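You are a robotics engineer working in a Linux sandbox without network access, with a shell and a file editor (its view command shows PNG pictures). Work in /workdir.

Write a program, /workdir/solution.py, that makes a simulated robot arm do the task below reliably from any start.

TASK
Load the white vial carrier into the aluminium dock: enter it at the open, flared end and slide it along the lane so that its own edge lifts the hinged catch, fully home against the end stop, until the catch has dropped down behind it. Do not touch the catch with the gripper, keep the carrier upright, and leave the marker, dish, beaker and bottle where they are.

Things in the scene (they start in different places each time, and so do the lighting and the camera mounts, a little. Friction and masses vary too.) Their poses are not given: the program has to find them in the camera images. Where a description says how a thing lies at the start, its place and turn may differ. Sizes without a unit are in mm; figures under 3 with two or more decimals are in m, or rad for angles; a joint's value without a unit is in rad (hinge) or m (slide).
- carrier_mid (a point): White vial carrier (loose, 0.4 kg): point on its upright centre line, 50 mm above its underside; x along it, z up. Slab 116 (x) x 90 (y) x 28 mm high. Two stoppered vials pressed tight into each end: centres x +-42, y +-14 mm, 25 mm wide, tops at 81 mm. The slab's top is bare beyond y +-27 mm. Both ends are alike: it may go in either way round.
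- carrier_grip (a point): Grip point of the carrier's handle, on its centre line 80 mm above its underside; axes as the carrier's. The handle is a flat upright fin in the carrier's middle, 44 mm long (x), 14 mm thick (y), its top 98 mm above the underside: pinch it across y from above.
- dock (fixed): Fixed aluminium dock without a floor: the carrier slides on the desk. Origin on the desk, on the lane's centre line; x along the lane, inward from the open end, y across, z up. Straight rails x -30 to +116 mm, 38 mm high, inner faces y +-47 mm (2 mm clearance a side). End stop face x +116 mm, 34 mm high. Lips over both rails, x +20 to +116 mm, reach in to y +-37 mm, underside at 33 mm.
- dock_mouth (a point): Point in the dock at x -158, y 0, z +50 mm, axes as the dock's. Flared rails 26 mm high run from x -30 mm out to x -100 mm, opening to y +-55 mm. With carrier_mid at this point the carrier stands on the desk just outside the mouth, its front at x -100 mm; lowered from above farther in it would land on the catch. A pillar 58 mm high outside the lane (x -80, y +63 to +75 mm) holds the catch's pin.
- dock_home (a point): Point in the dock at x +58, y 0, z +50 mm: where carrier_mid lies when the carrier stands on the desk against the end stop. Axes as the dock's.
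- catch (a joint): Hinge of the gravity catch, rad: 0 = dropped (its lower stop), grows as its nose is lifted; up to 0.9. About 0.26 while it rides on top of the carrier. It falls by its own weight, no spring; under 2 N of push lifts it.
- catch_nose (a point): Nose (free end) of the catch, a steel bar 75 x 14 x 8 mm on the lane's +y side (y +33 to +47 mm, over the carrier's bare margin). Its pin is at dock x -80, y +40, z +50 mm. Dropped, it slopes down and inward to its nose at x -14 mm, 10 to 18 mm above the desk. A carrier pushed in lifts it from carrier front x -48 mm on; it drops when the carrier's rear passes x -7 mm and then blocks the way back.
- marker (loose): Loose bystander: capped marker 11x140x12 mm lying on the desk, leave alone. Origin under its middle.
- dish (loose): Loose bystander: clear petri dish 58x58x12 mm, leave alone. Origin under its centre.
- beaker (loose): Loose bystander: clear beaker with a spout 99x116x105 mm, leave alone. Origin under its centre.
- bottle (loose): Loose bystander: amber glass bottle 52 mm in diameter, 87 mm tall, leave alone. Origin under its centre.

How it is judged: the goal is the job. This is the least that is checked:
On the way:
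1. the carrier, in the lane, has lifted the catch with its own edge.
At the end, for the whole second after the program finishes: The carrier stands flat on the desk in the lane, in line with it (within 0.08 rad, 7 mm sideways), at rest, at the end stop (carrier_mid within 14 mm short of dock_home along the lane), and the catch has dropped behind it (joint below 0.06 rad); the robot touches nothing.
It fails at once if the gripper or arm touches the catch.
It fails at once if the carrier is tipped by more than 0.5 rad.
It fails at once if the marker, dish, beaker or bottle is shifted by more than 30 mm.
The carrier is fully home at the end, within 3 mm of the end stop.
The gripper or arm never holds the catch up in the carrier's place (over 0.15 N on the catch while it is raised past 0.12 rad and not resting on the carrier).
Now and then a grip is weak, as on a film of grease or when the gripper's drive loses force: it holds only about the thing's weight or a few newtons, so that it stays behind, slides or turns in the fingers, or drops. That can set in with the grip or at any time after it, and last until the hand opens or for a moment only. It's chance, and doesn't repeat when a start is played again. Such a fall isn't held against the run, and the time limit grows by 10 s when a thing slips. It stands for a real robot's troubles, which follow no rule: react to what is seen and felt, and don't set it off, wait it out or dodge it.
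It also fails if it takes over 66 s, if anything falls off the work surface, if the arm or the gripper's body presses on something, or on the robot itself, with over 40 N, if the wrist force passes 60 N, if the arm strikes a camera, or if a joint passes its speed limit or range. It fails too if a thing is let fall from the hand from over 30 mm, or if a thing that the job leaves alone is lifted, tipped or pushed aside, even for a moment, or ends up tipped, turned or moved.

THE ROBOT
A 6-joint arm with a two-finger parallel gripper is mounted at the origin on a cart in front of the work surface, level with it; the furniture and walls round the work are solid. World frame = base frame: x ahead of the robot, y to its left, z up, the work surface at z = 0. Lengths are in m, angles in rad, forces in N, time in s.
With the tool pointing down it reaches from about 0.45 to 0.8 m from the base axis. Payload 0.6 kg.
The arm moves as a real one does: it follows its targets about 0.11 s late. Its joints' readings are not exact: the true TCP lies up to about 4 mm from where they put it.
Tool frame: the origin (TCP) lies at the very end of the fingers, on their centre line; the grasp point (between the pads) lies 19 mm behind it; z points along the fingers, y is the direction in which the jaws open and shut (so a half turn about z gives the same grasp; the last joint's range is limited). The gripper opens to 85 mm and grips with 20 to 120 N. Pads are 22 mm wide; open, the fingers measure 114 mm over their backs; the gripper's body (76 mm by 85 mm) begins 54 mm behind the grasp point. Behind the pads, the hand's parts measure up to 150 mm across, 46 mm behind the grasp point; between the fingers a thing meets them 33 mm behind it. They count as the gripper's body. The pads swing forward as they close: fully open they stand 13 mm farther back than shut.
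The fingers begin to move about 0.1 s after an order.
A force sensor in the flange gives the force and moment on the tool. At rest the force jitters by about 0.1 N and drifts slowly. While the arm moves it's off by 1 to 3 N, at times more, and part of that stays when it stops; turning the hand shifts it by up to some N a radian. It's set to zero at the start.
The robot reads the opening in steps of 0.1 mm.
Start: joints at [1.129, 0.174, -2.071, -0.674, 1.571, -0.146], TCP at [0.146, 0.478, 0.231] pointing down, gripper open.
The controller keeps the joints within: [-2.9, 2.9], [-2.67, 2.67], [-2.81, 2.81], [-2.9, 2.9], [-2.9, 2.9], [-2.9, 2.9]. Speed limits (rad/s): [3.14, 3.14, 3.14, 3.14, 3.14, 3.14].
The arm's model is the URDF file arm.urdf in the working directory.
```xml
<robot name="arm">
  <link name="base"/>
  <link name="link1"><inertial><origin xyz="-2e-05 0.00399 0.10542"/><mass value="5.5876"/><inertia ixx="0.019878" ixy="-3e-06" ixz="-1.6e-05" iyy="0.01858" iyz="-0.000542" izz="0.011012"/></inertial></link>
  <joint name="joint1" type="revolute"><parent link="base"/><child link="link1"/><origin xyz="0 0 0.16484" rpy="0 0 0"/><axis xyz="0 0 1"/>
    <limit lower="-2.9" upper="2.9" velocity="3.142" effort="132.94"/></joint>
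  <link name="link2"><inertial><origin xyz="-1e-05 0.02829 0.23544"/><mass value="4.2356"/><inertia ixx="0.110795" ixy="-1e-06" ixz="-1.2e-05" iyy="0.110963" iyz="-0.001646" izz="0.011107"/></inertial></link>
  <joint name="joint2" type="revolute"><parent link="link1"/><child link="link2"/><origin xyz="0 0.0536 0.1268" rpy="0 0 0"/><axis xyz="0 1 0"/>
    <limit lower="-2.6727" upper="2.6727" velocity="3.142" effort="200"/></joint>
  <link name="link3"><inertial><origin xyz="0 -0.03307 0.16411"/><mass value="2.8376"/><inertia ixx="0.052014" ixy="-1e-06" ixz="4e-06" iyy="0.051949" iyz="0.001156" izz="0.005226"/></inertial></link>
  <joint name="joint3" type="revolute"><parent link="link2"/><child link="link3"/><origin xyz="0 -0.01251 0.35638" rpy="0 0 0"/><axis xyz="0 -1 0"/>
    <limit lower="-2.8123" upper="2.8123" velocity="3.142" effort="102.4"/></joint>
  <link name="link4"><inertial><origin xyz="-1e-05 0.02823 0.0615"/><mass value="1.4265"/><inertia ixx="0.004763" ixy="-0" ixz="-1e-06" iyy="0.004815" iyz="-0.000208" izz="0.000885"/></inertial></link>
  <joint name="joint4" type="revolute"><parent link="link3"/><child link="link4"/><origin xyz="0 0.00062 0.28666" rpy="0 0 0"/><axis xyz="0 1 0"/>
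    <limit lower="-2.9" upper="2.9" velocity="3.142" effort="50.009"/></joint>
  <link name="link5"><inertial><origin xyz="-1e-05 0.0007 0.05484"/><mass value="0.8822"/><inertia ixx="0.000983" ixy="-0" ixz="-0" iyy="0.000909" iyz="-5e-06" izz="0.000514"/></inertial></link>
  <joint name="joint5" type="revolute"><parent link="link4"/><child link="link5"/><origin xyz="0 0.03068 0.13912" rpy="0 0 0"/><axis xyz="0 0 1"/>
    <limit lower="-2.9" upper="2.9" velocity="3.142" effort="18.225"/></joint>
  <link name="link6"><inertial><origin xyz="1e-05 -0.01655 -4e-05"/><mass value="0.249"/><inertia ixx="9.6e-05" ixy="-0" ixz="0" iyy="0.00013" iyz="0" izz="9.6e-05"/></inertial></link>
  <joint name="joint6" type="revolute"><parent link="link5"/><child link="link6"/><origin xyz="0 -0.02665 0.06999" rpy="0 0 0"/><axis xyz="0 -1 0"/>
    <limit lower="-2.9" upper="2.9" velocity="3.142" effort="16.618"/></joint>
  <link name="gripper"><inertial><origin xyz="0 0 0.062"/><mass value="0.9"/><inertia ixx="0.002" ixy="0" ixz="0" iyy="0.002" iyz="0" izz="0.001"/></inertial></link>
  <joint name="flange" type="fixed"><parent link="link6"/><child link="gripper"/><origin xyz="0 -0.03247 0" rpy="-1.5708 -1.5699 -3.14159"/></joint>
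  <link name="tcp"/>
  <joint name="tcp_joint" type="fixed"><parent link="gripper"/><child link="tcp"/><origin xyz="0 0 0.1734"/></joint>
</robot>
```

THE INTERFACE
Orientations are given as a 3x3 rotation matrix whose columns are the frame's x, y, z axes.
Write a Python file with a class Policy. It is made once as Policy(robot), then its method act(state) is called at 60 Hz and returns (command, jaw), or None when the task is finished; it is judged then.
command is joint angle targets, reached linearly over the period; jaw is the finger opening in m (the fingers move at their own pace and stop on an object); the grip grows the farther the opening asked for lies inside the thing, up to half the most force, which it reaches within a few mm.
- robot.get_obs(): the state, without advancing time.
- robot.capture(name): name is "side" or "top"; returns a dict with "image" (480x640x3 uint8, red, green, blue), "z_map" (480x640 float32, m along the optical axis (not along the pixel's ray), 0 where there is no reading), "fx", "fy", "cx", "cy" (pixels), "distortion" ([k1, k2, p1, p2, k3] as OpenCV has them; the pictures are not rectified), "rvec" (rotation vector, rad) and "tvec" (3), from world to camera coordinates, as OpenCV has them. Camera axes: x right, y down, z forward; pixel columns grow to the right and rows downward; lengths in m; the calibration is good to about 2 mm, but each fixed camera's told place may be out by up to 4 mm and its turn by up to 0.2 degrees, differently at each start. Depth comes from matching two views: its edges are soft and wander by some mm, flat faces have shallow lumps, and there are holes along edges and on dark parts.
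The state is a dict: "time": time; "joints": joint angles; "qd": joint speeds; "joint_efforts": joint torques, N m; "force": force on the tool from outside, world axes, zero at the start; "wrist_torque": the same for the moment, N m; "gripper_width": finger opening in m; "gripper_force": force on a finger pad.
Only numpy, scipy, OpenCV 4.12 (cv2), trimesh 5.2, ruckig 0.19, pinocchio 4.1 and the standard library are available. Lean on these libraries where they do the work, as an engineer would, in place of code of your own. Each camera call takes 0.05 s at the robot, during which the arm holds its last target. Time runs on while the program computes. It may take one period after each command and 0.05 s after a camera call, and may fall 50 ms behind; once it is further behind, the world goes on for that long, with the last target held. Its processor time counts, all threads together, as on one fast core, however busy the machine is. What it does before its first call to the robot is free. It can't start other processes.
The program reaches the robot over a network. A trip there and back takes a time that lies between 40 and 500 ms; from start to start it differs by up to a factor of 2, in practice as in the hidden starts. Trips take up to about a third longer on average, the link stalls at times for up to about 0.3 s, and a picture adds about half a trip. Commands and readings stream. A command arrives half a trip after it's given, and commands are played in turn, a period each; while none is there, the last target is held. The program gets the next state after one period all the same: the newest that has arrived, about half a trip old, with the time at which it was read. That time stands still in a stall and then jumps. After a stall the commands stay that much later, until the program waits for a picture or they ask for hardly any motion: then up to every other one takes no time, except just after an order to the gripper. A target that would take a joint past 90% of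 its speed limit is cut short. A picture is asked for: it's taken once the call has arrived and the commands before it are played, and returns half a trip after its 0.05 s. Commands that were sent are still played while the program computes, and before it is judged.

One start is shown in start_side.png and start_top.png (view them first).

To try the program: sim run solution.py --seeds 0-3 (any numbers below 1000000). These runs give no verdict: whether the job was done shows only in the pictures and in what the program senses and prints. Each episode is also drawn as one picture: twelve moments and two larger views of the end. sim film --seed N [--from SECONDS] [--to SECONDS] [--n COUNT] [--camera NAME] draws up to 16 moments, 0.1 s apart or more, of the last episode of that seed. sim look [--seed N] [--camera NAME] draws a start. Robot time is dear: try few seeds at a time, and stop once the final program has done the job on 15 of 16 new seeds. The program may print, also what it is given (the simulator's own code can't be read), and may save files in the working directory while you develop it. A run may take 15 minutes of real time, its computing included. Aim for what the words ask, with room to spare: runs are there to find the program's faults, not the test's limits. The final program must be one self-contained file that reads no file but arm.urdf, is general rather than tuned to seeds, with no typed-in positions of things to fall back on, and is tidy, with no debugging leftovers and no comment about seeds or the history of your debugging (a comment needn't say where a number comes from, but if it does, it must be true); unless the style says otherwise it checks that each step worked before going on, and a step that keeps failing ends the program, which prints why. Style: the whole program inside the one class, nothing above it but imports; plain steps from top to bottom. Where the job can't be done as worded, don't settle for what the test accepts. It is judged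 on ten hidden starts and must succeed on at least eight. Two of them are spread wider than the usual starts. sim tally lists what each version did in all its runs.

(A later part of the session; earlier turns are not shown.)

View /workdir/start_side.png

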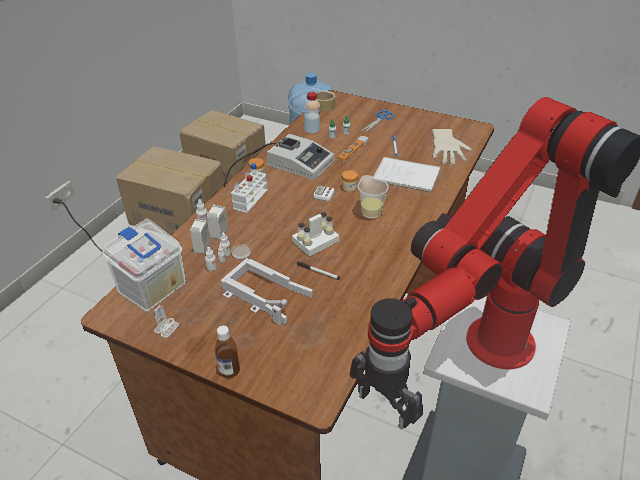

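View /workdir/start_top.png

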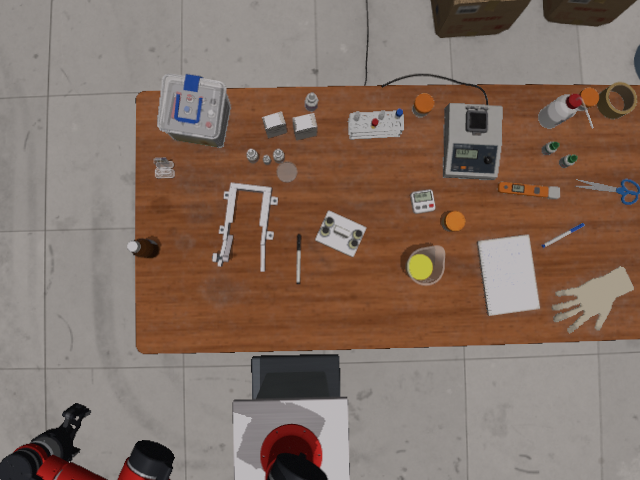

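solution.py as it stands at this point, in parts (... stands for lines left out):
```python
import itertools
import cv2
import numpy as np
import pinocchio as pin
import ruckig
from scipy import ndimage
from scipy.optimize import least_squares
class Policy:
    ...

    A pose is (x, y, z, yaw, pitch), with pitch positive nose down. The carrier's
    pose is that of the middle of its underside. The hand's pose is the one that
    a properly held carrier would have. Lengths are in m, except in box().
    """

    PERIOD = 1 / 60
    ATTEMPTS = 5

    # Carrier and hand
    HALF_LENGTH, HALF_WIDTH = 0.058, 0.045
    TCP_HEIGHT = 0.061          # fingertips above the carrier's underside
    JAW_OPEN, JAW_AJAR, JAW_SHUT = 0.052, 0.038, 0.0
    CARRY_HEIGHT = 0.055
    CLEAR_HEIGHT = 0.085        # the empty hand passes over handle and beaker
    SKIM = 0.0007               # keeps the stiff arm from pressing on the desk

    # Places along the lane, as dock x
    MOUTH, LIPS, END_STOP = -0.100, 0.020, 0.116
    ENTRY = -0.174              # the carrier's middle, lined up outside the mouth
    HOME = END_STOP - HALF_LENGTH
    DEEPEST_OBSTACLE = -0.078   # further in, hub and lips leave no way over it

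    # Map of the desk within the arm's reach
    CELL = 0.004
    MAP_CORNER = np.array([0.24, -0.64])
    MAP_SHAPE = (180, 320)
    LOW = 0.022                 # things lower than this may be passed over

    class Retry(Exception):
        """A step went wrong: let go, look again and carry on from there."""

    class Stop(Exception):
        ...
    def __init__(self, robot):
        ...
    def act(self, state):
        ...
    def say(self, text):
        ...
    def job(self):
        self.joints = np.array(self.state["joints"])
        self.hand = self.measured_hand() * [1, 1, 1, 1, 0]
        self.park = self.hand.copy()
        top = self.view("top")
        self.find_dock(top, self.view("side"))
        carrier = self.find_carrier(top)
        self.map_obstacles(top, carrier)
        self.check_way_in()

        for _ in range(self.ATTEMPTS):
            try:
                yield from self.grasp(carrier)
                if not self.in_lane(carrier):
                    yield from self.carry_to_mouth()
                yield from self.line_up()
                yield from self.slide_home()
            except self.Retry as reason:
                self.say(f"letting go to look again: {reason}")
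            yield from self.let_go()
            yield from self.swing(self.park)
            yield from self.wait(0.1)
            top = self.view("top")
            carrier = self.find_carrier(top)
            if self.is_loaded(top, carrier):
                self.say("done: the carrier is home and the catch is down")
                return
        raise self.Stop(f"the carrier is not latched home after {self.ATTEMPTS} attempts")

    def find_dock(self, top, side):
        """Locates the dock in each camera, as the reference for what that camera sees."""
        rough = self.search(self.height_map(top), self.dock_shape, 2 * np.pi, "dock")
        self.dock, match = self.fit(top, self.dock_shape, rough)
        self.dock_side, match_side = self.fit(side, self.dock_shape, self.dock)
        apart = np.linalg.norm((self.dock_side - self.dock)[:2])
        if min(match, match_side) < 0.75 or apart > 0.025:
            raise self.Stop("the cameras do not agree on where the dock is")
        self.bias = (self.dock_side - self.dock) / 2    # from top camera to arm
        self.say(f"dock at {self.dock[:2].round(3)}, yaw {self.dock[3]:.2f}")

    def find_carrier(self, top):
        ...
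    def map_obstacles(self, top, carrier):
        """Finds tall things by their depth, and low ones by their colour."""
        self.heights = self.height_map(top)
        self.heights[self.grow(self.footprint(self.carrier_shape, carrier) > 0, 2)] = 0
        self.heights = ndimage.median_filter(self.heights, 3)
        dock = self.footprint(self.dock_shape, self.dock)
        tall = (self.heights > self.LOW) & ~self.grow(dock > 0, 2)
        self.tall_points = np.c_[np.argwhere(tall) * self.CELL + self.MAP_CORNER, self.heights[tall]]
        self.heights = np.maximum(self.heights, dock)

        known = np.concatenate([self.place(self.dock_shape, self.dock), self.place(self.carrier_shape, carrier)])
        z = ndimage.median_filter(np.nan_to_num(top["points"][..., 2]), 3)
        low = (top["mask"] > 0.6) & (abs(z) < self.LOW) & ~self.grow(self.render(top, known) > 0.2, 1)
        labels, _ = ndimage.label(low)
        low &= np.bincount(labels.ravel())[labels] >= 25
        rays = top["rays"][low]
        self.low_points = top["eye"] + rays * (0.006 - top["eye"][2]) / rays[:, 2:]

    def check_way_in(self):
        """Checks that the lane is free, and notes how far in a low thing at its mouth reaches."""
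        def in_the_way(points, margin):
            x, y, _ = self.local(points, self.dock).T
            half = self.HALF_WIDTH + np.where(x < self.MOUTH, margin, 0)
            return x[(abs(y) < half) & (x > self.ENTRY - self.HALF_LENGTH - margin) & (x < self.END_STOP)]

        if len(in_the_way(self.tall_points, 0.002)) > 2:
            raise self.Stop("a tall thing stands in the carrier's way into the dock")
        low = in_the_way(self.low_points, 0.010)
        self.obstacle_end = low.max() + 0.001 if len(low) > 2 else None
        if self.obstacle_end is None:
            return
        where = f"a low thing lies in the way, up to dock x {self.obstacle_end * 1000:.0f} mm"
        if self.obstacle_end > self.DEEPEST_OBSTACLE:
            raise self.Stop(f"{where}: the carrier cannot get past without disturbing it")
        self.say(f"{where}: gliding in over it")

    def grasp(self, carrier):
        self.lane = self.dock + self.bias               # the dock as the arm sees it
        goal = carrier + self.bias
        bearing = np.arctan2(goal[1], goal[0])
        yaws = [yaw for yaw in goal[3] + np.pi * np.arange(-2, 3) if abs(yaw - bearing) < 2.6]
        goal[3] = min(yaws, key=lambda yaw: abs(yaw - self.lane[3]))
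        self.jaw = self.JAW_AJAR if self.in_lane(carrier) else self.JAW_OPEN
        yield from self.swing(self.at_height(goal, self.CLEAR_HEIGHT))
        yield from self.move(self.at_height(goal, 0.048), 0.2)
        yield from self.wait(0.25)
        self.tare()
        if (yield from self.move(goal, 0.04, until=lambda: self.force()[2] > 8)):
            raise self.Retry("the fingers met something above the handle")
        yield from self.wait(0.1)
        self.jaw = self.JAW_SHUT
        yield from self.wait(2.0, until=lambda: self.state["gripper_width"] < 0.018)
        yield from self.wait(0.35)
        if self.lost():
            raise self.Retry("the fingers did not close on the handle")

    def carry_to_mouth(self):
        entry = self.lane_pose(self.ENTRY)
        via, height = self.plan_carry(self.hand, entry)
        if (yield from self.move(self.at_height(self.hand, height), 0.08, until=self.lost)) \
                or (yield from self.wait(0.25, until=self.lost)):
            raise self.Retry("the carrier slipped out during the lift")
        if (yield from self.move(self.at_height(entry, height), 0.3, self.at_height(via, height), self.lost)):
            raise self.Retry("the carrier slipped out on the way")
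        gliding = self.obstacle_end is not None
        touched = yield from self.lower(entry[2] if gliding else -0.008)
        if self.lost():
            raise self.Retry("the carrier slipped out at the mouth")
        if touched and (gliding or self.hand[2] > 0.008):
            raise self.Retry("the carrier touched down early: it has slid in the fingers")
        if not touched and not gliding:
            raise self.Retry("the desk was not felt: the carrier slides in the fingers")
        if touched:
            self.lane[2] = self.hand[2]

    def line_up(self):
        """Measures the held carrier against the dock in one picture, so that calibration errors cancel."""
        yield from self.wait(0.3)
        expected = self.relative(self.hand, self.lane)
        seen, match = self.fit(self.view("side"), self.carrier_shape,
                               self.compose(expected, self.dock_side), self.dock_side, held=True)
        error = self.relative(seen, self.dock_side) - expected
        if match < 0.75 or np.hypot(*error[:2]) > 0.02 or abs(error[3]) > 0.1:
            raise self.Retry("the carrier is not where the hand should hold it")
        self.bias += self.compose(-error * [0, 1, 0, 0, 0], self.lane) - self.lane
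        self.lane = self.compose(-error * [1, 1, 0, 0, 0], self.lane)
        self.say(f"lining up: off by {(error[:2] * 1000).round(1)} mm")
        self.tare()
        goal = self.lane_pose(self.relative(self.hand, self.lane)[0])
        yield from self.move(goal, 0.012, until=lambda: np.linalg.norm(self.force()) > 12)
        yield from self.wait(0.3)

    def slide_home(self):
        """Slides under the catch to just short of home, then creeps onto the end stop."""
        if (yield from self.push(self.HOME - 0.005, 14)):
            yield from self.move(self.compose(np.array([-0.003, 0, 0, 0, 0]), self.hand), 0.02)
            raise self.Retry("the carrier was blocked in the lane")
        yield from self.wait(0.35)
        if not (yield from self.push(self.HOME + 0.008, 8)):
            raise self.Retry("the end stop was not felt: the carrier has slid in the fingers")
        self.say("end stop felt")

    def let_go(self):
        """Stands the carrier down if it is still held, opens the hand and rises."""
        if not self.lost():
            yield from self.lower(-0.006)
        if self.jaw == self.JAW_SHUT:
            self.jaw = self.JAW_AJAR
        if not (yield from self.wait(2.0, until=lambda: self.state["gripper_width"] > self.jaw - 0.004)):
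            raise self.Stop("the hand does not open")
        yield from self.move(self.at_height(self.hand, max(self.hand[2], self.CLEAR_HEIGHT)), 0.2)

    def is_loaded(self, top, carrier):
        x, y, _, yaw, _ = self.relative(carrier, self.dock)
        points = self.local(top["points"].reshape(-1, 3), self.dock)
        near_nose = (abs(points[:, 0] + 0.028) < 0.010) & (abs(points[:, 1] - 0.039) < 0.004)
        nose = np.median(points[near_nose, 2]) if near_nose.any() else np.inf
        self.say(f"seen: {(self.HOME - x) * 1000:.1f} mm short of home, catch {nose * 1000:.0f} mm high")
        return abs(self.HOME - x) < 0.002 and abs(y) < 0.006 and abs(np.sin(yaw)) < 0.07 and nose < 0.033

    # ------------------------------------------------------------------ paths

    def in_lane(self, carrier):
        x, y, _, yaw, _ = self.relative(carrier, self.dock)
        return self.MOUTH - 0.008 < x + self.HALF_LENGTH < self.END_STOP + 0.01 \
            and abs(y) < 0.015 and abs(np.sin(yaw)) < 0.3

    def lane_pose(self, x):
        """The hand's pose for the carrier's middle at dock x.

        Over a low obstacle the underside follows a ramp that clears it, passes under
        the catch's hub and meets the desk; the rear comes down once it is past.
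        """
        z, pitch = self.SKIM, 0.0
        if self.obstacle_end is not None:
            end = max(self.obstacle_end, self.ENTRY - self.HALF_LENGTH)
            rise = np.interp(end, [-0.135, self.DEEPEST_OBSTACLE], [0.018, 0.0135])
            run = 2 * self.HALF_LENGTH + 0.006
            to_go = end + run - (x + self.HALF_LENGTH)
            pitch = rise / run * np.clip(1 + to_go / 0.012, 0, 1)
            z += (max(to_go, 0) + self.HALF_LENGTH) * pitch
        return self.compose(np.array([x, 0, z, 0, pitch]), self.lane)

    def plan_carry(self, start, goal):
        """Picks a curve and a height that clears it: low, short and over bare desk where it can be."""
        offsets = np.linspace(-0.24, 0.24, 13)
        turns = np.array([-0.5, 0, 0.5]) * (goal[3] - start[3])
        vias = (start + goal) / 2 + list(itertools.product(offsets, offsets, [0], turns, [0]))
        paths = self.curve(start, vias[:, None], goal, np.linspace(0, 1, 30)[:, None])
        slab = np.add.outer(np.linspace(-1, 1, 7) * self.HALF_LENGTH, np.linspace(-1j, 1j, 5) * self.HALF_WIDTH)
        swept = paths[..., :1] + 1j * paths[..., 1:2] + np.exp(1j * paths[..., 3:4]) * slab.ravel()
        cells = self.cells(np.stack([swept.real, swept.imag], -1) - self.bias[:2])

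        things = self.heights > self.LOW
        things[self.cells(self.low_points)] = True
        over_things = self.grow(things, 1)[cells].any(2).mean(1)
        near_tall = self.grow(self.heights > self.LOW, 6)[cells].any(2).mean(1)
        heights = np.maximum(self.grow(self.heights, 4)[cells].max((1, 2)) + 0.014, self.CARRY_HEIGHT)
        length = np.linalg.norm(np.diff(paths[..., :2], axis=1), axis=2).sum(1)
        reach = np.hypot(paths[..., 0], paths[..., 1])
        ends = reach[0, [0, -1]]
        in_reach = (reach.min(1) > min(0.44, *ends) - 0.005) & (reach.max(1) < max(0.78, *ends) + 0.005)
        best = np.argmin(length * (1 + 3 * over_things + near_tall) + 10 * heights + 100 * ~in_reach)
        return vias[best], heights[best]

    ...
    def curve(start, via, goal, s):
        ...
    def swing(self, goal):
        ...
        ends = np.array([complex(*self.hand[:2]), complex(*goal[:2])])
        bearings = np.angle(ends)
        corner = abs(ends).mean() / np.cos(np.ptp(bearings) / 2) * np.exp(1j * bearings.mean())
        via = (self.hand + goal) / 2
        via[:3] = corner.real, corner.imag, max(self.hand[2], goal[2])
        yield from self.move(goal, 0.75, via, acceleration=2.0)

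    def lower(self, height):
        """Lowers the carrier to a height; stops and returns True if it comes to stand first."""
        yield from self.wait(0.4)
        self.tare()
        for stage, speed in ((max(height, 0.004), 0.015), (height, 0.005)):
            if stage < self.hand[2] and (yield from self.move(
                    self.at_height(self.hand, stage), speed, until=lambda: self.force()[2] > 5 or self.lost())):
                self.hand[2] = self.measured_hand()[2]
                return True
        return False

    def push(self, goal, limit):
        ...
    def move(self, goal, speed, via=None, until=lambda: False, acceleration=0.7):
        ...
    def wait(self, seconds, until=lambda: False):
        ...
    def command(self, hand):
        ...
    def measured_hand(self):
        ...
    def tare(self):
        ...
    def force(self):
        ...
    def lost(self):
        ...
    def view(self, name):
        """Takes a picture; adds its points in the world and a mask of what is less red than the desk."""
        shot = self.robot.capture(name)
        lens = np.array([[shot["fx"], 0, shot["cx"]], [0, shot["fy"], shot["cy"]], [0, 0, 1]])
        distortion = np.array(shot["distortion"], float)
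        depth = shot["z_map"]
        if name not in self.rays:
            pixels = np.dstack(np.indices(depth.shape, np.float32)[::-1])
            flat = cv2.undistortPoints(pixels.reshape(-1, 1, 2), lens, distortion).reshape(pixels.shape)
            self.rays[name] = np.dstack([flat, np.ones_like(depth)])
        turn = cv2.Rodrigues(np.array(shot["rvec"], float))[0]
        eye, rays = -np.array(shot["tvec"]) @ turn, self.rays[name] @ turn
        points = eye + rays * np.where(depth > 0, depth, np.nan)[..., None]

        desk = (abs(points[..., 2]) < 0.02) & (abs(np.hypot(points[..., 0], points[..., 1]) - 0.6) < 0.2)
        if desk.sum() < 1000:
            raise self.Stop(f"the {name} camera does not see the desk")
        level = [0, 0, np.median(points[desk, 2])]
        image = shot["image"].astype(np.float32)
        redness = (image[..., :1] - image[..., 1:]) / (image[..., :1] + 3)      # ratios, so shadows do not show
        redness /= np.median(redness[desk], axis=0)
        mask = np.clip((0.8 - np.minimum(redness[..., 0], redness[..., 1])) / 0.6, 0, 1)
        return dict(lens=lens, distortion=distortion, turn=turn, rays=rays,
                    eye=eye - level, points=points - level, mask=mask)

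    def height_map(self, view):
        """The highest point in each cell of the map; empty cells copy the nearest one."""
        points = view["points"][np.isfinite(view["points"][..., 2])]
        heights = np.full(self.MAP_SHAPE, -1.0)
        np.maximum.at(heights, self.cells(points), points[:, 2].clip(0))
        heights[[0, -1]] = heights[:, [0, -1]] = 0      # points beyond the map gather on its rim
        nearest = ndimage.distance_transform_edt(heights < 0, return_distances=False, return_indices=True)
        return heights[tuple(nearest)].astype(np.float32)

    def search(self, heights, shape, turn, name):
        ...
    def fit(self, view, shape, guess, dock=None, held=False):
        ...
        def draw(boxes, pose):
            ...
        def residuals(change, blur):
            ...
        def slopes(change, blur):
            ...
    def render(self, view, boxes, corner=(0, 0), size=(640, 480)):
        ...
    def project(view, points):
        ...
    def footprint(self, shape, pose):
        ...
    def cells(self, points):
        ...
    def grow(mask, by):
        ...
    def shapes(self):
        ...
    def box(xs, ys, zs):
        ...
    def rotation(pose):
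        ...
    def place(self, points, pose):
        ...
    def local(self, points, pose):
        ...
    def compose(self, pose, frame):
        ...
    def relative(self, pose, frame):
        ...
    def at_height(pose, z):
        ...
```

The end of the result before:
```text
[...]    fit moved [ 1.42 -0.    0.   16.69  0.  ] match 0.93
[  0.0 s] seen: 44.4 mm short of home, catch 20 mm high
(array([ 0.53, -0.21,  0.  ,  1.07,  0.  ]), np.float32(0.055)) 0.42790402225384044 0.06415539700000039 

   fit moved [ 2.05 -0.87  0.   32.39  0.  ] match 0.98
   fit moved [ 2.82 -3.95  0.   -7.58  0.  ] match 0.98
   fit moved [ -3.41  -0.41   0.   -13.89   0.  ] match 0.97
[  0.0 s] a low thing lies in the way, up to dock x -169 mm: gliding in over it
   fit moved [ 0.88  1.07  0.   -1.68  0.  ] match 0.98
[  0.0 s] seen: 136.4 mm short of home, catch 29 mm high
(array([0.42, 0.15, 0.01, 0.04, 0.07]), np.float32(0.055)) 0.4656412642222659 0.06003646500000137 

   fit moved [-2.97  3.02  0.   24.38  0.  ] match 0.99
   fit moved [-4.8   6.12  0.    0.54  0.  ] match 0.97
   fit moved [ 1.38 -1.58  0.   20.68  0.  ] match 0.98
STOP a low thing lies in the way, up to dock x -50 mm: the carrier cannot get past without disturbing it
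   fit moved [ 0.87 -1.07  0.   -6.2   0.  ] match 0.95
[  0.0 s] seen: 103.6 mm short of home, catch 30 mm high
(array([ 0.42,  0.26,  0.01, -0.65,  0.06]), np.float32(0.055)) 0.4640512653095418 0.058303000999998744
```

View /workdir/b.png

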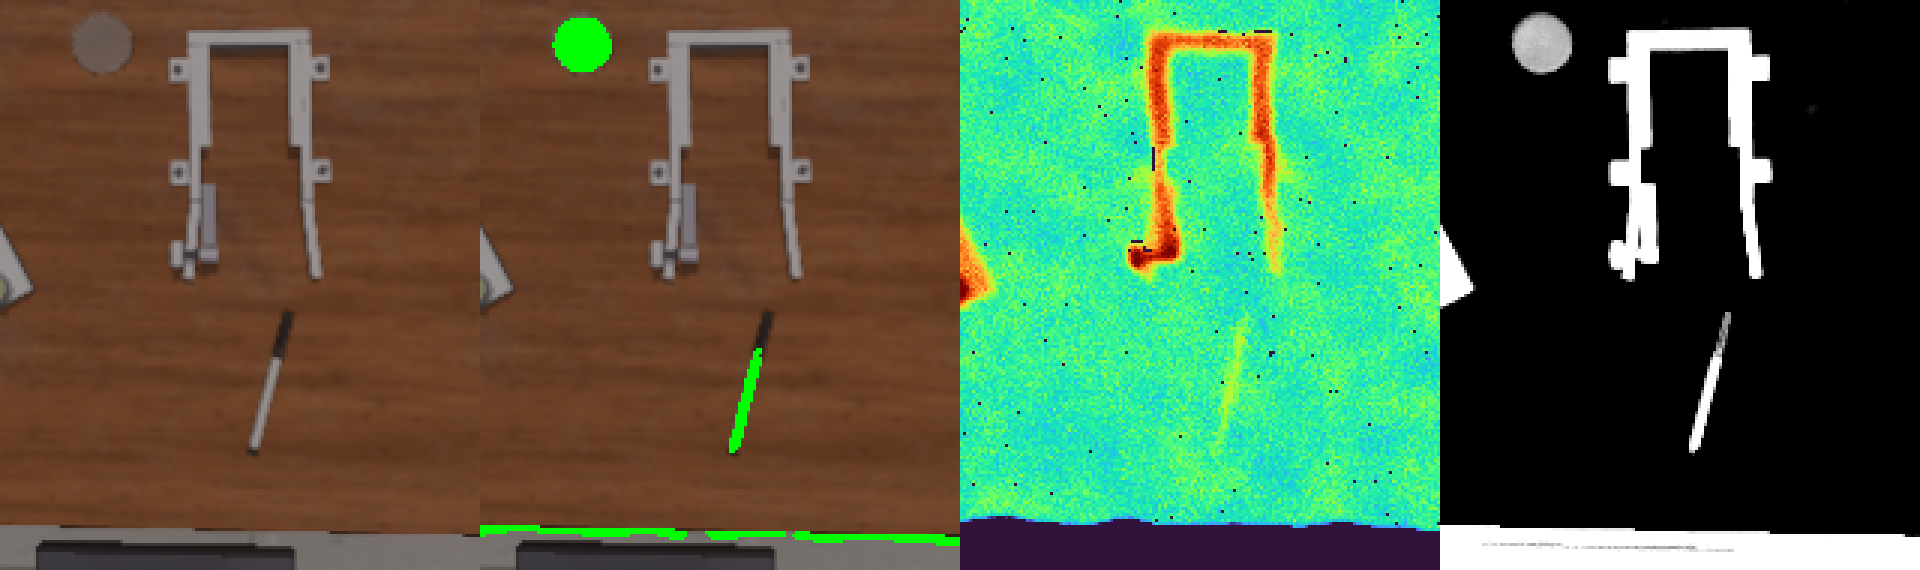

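```bash
cd /workdir; python - <<'E'
s=open('solution.py').read()
s=s.replace('''        low = (top["mask"] > 0.6) & (abs(z) < self.LOW) & ~self.grow(self.render(top, known) > 0.2, 1)
''','''        low = (top["mask"] > np.where(top["dark"], 0.15, 0.6)) & (z < self.LOW)
        low &= ~self.grow(self.render(top, known) > 0.2, 1) & ~self.grow(z < -0.05, 5)
''')
s=s.replace('''        return dict(lens=lens, distortion=distortion, turn=turn, rays=rays,
                    eye=eye - level, points=points - level, mask=mask)''','''        dark = image[..., 0] < 0.6 * np.median(image[desk, 0])                  # there the mask is faint
        return dict(lens=lens, distortion=distortion, turn=turn, rays=rays,
                    eye=eye - level, points=points - level, mask=mask, dark=dark)''')
s=s.replace("low.max() + 0.001","low.max() + 0.002")
open('solution.py','w').write(s)
E
cat > tail.txt <<'E'

import pickle,time
Base=Policy
class Policy(Base):
    def __init__(s,robot):
        s.L=[];s.C=[];s.S=[]
        class R:
            def capture(_,n):
                c=robot.capture(n);s.C.append((n,s.state['time'],c));return c
        super().__init__(R())
    def say(s,t): s.S.append((s.state['time'],t));super().say(t)
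    def act(s,st):
        r=super().act(st)
        s.L.append((st,s.hand.copy(),getattr(s,'lane',np.zeros(5)).copy(),s.jaw))
        if r is None:
            n='data/r%d.pkl'%(time.time_ns()//1000000);print(n);pickle.dump((s.L,s.C,s.S),open(n,'wb'))
        return r
E
cat > plot.py <<'E'
import sys,pickle,numpy as np,cv2,solution
p=solution.Policy(None);cols=[]
for f in sys.argv[1:]:
    L,C,S=pickle.load(open(f,'rb'));lane=L[-1][2];T=[];F=[];M=[];H=[];G=[]
    for st,h,_,j in L:
        p.state=st;T.append(st['time']);F.append(st['force']@p.rotation(lane));M.append(p.relative(p.measured_hand(),lane));H.append(p.relative(h,lane));G.append([st['gripper_width']*1e3,st['gripper_force']])
    T,F,M,H,G=map(np.array,(T,F,M,H,G));W=1900//min(2,len(sys.argv)-1);rows=[]
    for nm,Y,lo,hi,g in(('F',F,-30,30,10),('x',M[:,:1]*1e3,-200,100,50),('y,z',np.c_[M[:,1:3],H[:,2]]*1e3,-8,8,2),('grip',G,0,90,20)):
        h=300 if nm=='F' else 170;im=np.full((h,W,3),255,'u1');X=T/T[-1]*W
        for v in range(lo,hi,g): y=int(h-(v-lo)/(hi-lo)*h);cv2.line(im,(0,y),(W,y),(210,)*3);cv2.putText(im,str(v),(0,y),0,.4,0)
        for t in range(0,int(T[-1]),5): x=int(t/T[-1]*W);cv2.line(im,(x,0),(x,h),(210,)*3);cv2.putText(im,str(t),(x,10),0,.4,0)
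        for k in range(Y.shape[1]): cv2.polylines(im,[np.c_[X,(h-(Y[:,k]-lo)/(hi-lo)*h).clip(-5,h+5)].astype('i4')],False,[(0,0,220),(0,160,0),(220,0,0)][k])
        cv2.putText(im,nm,(40,25),0,.6,0);im[-1]=0;rows.append(im)
    cols.append(np.vstack(rows))
if len(cols)>1 and len(cols)%2: cols.append(cols[0]*0)
cv2.imwrite('a.png',np.vstack([np.hstack(cols[i:i+2]) for i in range(0,len(cols),2)]))
E
python off.py | grep 'low thing'; cat solution.py tail.txt > dbg.py; sim run dbg.py --seeds 0-1
```

```text
STOP a low thing lies in the way, up to dock x 80 mm: the carrier cannot get past without disturbing it
[  0.0 s] a low thing lies in the way, up to dock x -134 mm: gliding in over it
STOP a low thing lies in the way, up to dock x -46 mm: the carrier cannot get past without disturbing it
seed 0: ran (36.01 s, 0.77 s of it while the program computed)
  peaks (forces smoothed over 0.04 s; joint_speed as a share of its limit): {'wrist_N': 23.22, 'joint_speed': 0.36}
  printed:
    [  0.0 s] dock at [0.572 0.186], yaw -0.20
    [  0.0 s] carrier at [ 0.62  -0.205], yaw 1.24
    [ 16.3 s] lining up: off by [3.4 0.2] mm
    [ 30.3 s] end stop felt
    [ 34.1 s] carrier at [0.628 0.175], yaw -0.20
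    [ 34.1 s] seen: 0.6 mm short of home, catch 22 mm high
    [ 34.1 s] done: the carrier is home and the catch is down
    data/r1799216141123.pkl
seed 1: ran (35.36 s, 1.11 s of it while the program computed)
  peaks (forces smoothed over 0.04 s; joint_speed as a share of its limit): {'wrist_N': 26.2, 'joint_speed': 0.34}
  printed:
    [  0.0 s] dock at [ 0.589 -0.255], yaw 0.18
    [  0.0 s] carrier at [0.635 0.248], yaw 0.68
    [ 16.2 s] lining up: off by [-0.9 -5.1] mm
    [ 29.3 s] end stop felt
    [ 33.5 s] carrier at [ 0.646 -0.248], yaw 0.18
    [ 33.5 s] seen: 0.9 mm short of home, catch 27 mm high
    [ 33.5 s] done: the carrier is home and the catch is down
    data/r1799216143182.pkl
seed 0 drawn, picture: /workdir/pics/film_12_0.png
seed 1 drawn, picture: /workdir/pics/film_12_1.png
2 run
```

```bash
cd /workdir; python plot.py data/r*.pkl
```

View /workdir/a.png

View /workdir/pics/film_12_0.png

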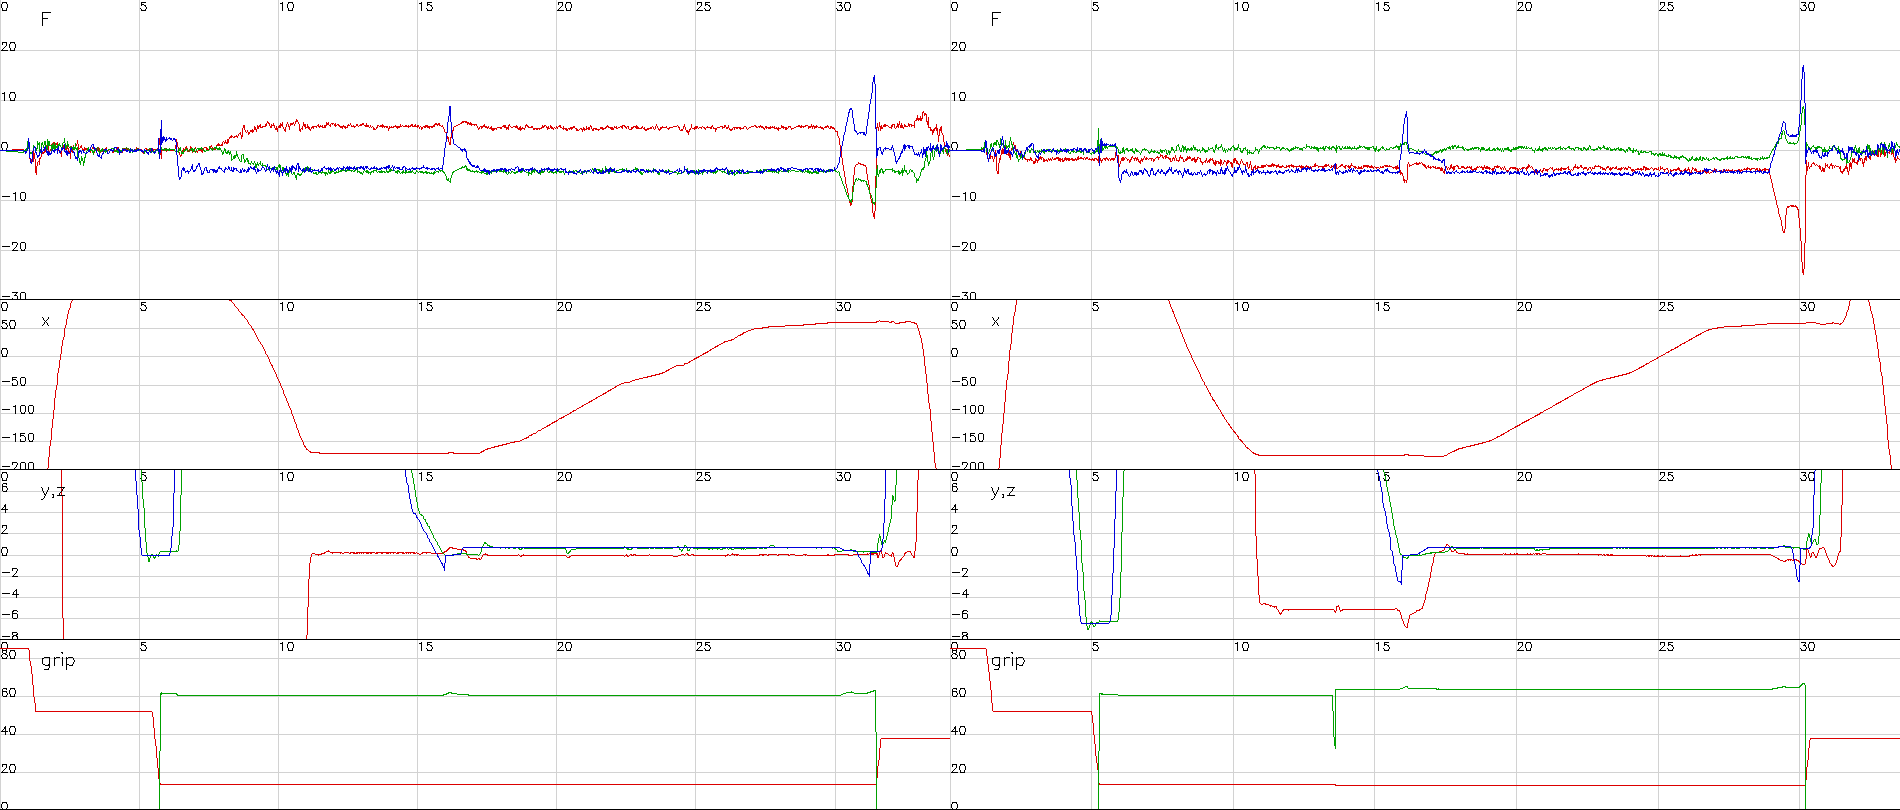

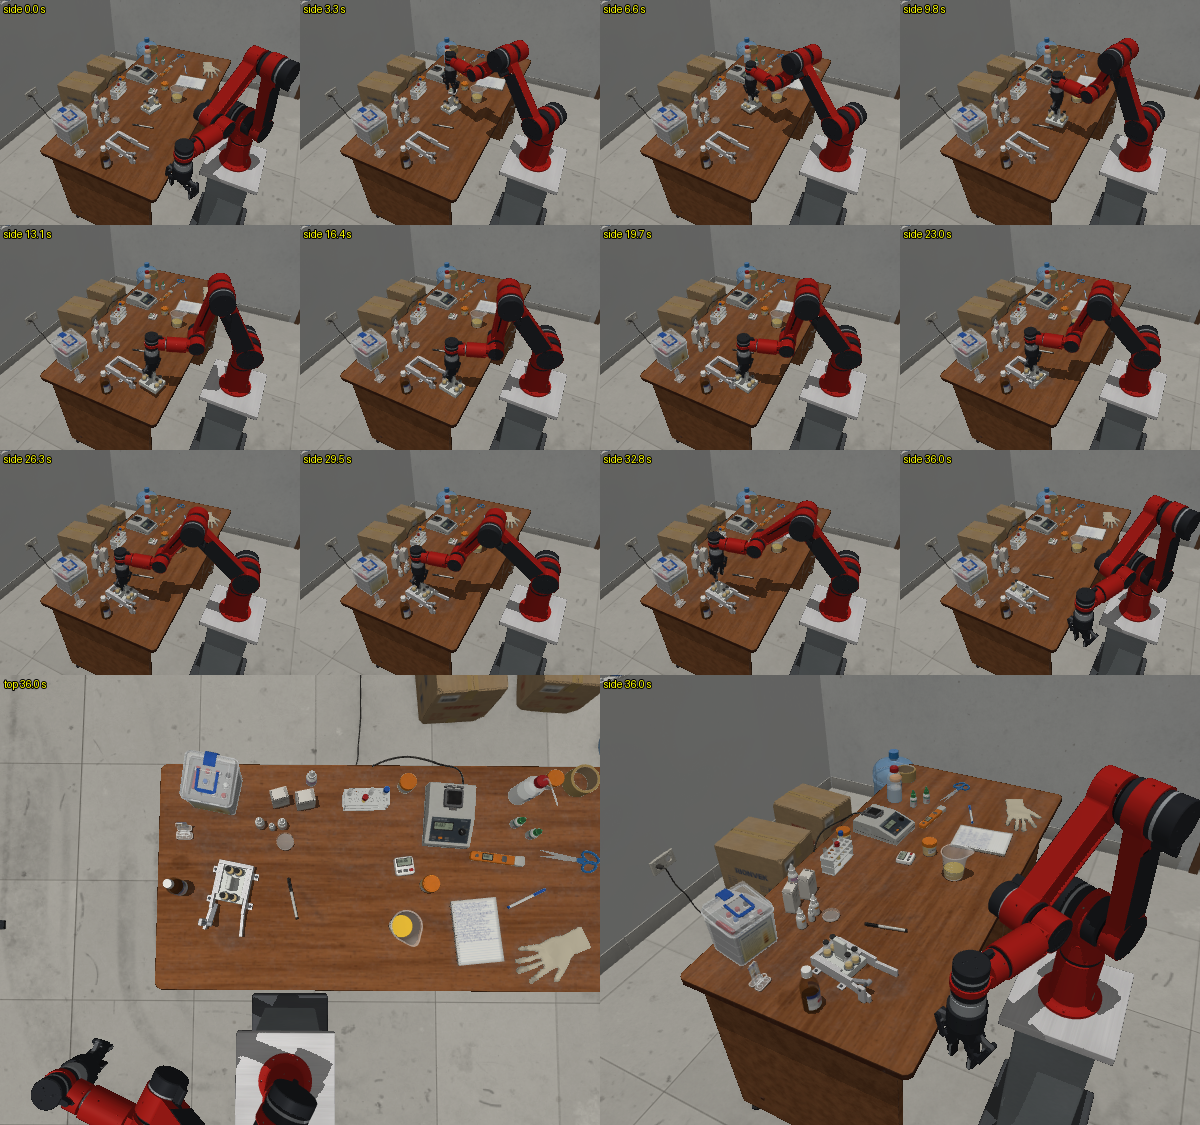

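```bash
cd /workdir; python - <<'E'
s=open('solution.py').read()
def between(a,b,new):
    global s
    i=s.index(a);j=s.index(b,i);s=s[:i]+new+s[j:]
def rep(a,b):
    global s
    assert a in s,a
    s=s.replace(a,b)
rep("    ATTEMPTS = 5\n","    LAST_ATTEMPT = 60           # s; one begun later could not finish in time\n")
between("        for _ in range(self.ATTEMPTS)","    def find_dock",'''        while not self.is_home(carrier):
            if self.state["time"] > self.LAST_ATTEMPT:
                raise self.Stop("the carrier is not home and no time is left for another attempt")
            try:
                yield from self.grasp(carrier)
                if self.in_lane(carrier):
                    yield from self.sight_lane()
                else:
                    yield from self.carry_to_landing()
                    yield from self.sight_lane()
                    if self.obstacle_end is not None:
                        yield from self.hover_at_entry()
                yield from self.slide_home()
            except self.Retry as reason:
                self.say(f"letting go to look again: {reason}")
                yield from self.stand_down()
            yield from self.open_hand()
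            yield from self.withdraw()
            top = self.view("top")
            carrier = self.find_carrier(top)
        self.check_catch(top)
        short = self.HOME - self.relative(carrier, self.dock)[0]
        self.say(f"done: the carrier is seen {short * 1000:.1f} mm from the end stop, with the catch down")

''')
between("    def check_way_in","    def grasp",'''    def check_way_in(self):
        """Checks that the lane is free, and picks bare desk at or beside the mouth to land the carrier on."""
        def in_the_way(points, margin, aside=0.0, end=self.END_STOP):
            x, y, _ = self.local(points, self.dock).T
            half = self.HALF_WIDTH + np.where(x < self.MOUTH, margin, 0)
            return x[(abs(y - aside) < half) & (x > self.ENTRY - self.HALF_LENGTH - margin) & (x < end)]

        if len(in_the_way(self.tall_points, 0.002)) > 2:
            raise self.Stop("a tall thing stands in the carrier's way into the dock")
        self.landing, self.obstacle_end = np.array([self.ENTRY, 0, 0, 0, 0]), None
        low = in_the_way(self.low_points, 0.010)
        if len(low) < 2:
            return
        self.obstacle_end = low.max() + 0.002
        where = f"a low thing lies in the way, up to dock x {self.obstacle_end * 1000:.0f} mm"
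        if self.obstacle_end > self.DEEPEST_OBSTACLE:
            raise self.Stop(f"{where}: the carrier cannot get past without disturbing it")
        things = np.r_[self.low_points, self.tall_points]
        free = [self.landing + [0, aside, 0, 0, 0] for aside in np.arange(-0.2, 0.2, 0.01)
                if len(in_the_way(things, 0.02, aside, self.MOUTH)) == 0]
        if not free:
            raise self.Stop(f"{where}, and there is no bare desk beside it")
        self.landing = min(free, key=lambda spot: abs(spot[1]) + 10 * max(
            self.MIN_REACH - np.hypot(*self.compose(spot, self.dock)[:2]), 0))
        self.say(f"{where}: gliding in over it")

''')
rep("    # Map of the desk within the arm's reach\n","    # Map of the desk within the arm's reach\n    MIN_REACH, MAX_REACH = 0.44, 0.78\n")
rep("        in_reach = (reach.min(1) > min(0.44, *ends) - 0.005) & (reach.max(1) < max(0.78, *ends) + 0.005)\n","        in_reach = ((reach > min(self.MIN_REACH, *ends) - 0.005) & (reach < max(self.MAX_REACH, *ends) + 0.005)).all(1)\n")
between("        yield from self.move(self.at_height(goal, 0.048), 0.2)","    # ------------------------------------------------------------------ paths",'''        yield from self.move(self.at_height(goal, 0.048), 0.2)
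        yield from self.pinch_handle()

    def pinch_handle(self):
        yield from self.wait(0.25)
        self.tare()
        if (yield from self.move(self.at_height(self.hand, 0), 0.04, until=lambda: self.force()[2] > 8)):
            self.hand[2] = self.measured_hand()[2]
            raise self.Retry("the fingers met something above the handle")
        yield from self.wait(0.1)
        self.jaw = self.JAW_SHUT
        yield from self.wait(1.5, until=self.holding)
        yield from self.wait(0.35)
        if self.lost():
            raise self.Retry("the fingers did not close on the handle")

    def carry_to_landing(self):
        landing = self.compose(self.landing, self.lane)
        via, height = self.plan_carry(self.hand, landing)
        yield from self.carry(self.at_height(self.hand, height), 0.08)
        yield from self.wait(0.25)
        yield from self.carry(self.at_height(landing, height), 0.3, self.at_height(via, height))
        touched = yield from self.lower()
        if self.lost():
            raise self.Retry("the carrier slipped out on its way down")
        if touched and self.hand[2] < 0.004:
            self.lane[2] = self.hand[2]
        else:
            self.say("the carrier has slid in the fingers: gripping it afresh")
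            yield from self.open_hand()
            yield from self.pinch_handle()

    def sight_lane(self):
        """Corrects where the arm takes the lane to be, by how the standing carrier lies to the dock."""
        error = yield from self.held_error()
        if np.hypot(*error[:2]) > 0.02:
            raise self.Retry("the carrier is not where the hand should hold it")
        self.bias += self.compose(-error * [0, 1, 0, 0, 0], self.lane) - self.lane
        self.lane = self.compose(-error * [1, 1, 0, 0, 0], self.lane)
        self.say(f"lane corrected by {(-error[:2] * 1000).round(1)} mm")

    def hover_at_entry(self):
        """Takes the carrier from beside a low obstacle to the top of the ramp over it."""
        entry = self.lane_pose(self.ENTRY)
        height = max(entry[2], 0.03)
        yield from self.carry(self.at_height(self.hand, height), 0.08)
        yield from self.carry(self.at_height(entry, height), 0.15)
        error = yield from self.held_error()
        if np.hypot(*error[:2]) > 0.004:
            raise self.Retry("the carrier has slid in the fingers")
        yield from self.carry(entry, 0.05)

    def slide_home(self):
        """Lines up, slides under the catch to just short of home, then creeps onto the end stop."""
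        self.tare()
        lined_up = self.lane_pose(self.relative(self.hand, self.lane)[0])
        if (yield from self.move(lined_up, 0.01, until=lambda: np.linalg.norm(self.force()) > 12)):
            self.hand[:3] = self.measured_hand()[:3]
        yield from self.wait(0.3)
        if (yield from self.push(self.HOME - 0.005, 12)):
            raise self.Retry("the carrier was blocked in the lane")
        yield from self.wait(0.35)
        if not (yield from self.push(self.HOME + 0.008, 6)):
            raise self.Retry("the end stop was not felt: the carrier has slid in the fingers")
        self.say("end stop felt")
        yield from self.wait(0.2)

    def stand_down(self):
        """If the carrier is still held aloft, stands it on the desk, clear of any obstacle at the mouth."""
        x, _, z, _, _ = self.relative(self.hand, self.lane)
        if self.lost() or z < 0.003:
            return
        if self.obstacle_end is not None and x - self.HALF_LENGTH < self.obstacle_end + 0.004:
            if x > self.ENTRY + 0.001:
                yield from self.move(self.lane_pose(self.ENTRY), 0.04, until=self.lost)
            for place in (self.hand, self.compose(self.landing, self.lane)):
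                yield from self.move(self.at_height(place, self.CARRY_HEIGHT), 0.15, until=self.lost)
        yield from self.lower()

    def open_hand(self):
        self.jaw = max(self.jaw, self.JAW_AJAR)
        if not (yield from self.wait(2.0, until=lambda: self.state["gripper_width"] > self.jaw - 0.004)):
            raise self.Stop("the hand does not open")

    def withdraw(self):
        """Rises clear of the handle and leaves the cameras' view of the desk."""
        yield from self.move(self.at_height(self.hand, max(self.hand[2], self.CLEAR_HEIGHT)), 0.2)
        yield from self.swing(self.park)

    def is_home(self, carrier):
        x, y, _, yaw, _ = self.relative(carrier, self.dock)
        return -0.005 < self.HOME - x < 0.0025 and abs(y) < 0.007 and abs(np.sin(yaw)) < 0.08

    def check_catch(self, top):
        """Near its nose the catch's top is about 26 mm high when dropped, and 42 mm when lifted."""
        x, y, z = self.local(top["points"].reshape(-1, 3), self.dock).T
        near_nose = (abs(x + 0.028) < 0.010) & (abs(y - 0.039) < 0.004)
        if not near_nose.any() or np.median(z[near_nose]) > 0.034:
            raise self.Stop("the carrier is home, but the catch is not seen to have dropped")

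''')
between("    def lower(self, height)","    def push",'''    def carry(self, goal, speed, via=None):
        if (yield from self.move(goal, speed, via, self.lost)):
            raise self.Retry("the carrier slipped out of the fingers")

    def lower(self):
        """Lowers the carrier; returns True if it came to stand or left the fingers."""
        yield from self.wait(0.4)
        self.tare()
        for height, speed in ((0.004, 0.015), (-0.007, 0.005)):
            if height < self.hand[2] and (yield from self.move(
                    self.at_height(self.hand, height), speed, until=lambda: self.force()[2] > 4 or self.lost())):
                self.hand[2] = self.measured_hand()[2]
                return True
        return False

''')
rep("        yield from self.wait(1.5, until=self.holding)\n","        yield from self.wait(1.5, until=lambda: not self.lost())\n")
rep("    def height_map(self, view):",'''    def held_error(self):
        """How far the held carrier is from where the arm takes it to be in the lane.

        Carrier and dock are measured by the same camera, so its calibration errors cancel.
        """
        yield from self.wait(0.3)
        expected = self.relative(self.hand, self.lane)
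        seen, match = self.fit(self.view("side"), self.carrier_shape,
                               self.compose(expected, self.dock_side), self.dock_side, held=True)
        error = self.relative(seen, self.dock_side) - expected
        if match < 0.75 or abs(error[3]) > 0.1:
            raise self.Retry("the carrier is not seen straight in the hand")
        return error

    def height_map(self, view):''')
open('solution.py','w').write(s)
E
cat >> tail.txt <<'E'
    def held_error(s):
        e=yield from super().held_error();print('   held',(e*1e3).round(1),'lane z',round(s.lane[2]*1e3,1));return e
    def push(s,g,l):
        r=yield from super().push(g,l);print('   push',r,(s.relative(s.hand,s.lane)*1e3).round(1));return r
E
cat solution.py tail.txt > dbg.py; sim run dbg.py --seeds 5,6,10,14
```

```text
seed 5: ran (34.93 s, 1.12 s of it while the program computed)
  peaks (forces smoothed over 0.04 s; joint_speed as a share of its limit): {'wrist_N': 14.3, 'joint_speed': 0.35}
  printed:
    [  0.0 s] dock at [0.556 0.207], yaw 0.08
    [  0.0 s] carrier at [ 0.604 -0.212], yaw 1.07
       held [ 7.4 -2.5  0.  -4.2  0. ] lane z -0.3
    [ 17.3 s] lane corrected by [-7.4  2.5] mm
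       push False [53.1  0.   0.7  0.   0. ]
       push True [58.5  0.   0.4  0.   0. ]
    [ 30.0 s] end stop felt
    [ 33.0 s] carrier at [0.613 0.212], yaw 0.07
    [ 33.0 s] done: the carrier is seen 0.0 mm from the end stop, with the catch down
    data/r1799216497290.pkl
seed 6: ran (34.31 s, 1.09 s of it while the program computed)
  peaks (forces smoothed over 0.04 s; joint_speed as a share of its limit): {'wrist_N': 11.41, 'joint_speed': 0.36}
  printed:
    [  0.0 s] dock at [ 0.626 -0.097], yaw 0.04
    [  0.0 s] carrier at [0.537 0.172], yaw 0.52
    [  0.0 s] a low thing lies in the way, up to dock x -134 mm: gliding in over it
       held [ 2.5 -7.2  0.  -1.8  0. ] lane z 0.3
    [ 14.3 s] lane corrected by [-2.5  7.2] mm
       held [-2.4  1.4  0.   9.4  0. ] lane z 0.3
       push False [53.1  0.   0.7  0.   0. ]
       push True [57.6 -0.3  0.7  0.   0. ]
    [ 29.0 s] end stop felt
    [ 32.4 s] carrier at [ 0.684 -0.095], yaw 0.02
    [ 32.4 s] done: the carrier is seen 0.5 mm from the end stop, with the catch down
    data/r1799216499236.pkl
seed 10: ran (38.55 s, 1.15 s of it while the program computed)
  peaks (forces smoothed over 0.04 s; joint_speed as a share of its limit): {'wrist_N': 17.27, 'joint_speed': 0.33}
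  printed:
    [  0.0 s] dock at [0.582 0.087], yaw -0.02
    [  0.0 s] carrier at [ 0.555 -0.117], yaw -0.53
    [  0.0 s] a low thing lies in the way, up to dock x -126 mm: gliding in over it
       held [  4.1   0.4   0.  -16.4   0. ] lane z -0.1
    [ 17.9 s] lane corrected by [-4.1 -0.4] mm
       held [-1.9  0.8  0.  19.2  0. ] lane z -0.1
       push False [53.1 -0.   0.7  0.   0. ]
       push True [59.8 -0.1  0.5  0.   0. ]
    [ 33.6 s] end stop felt
    [ 36.7 s] carrier at [0.64  0.084], yaw -0.03
    [ 36.7 s] done: the carrier is seen 0.4 mm from the end stop, with the catch down
    data/r1799216501622.pkl
seed 14: ran (36.48 s, 1.15 s of it while the program computed)
  peaks (forces smoothed over 0.04 s; joint_speed as a share of its limit): {'wrist_N': 28.94, 'joint_speed': 0.35}
  printed:
    [  0.0 s] dock at [ 0.554 -0.184], yaw 0.15
    [  0.0 s] carrier at [0.535 0.243], yaw -0.29
       held [ 1. -1.  0. 10.  0.] lane z -0.2
    [ 17.6 s] lane corrected by [-1.  1.] mm
       push False [53.1 -1.4  0.4  0.   0. ]
       push True [59.  -1.8  0.3  0.   0. ]
    [ 31.0 s] end stop felt
    [ 34.5 s] carrier at [ 0.611 -0.177], yaw 0.14
    [ 34.5 s] done: the carrier is seen 0.5 mm from the end stop, with the catch down
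    data/r1799216497996.pkl
seed 5 drawn, picture: /workdir/pics/film_16_5.png
seed 6 drawn, picture: /workdir/pics/film_16_6.png
seed 10 drawn, picture: /workdir/pics/film_16_10.png
seed 14 drawn, picture: /workdir/pics/film_16_14.png
4 run
```

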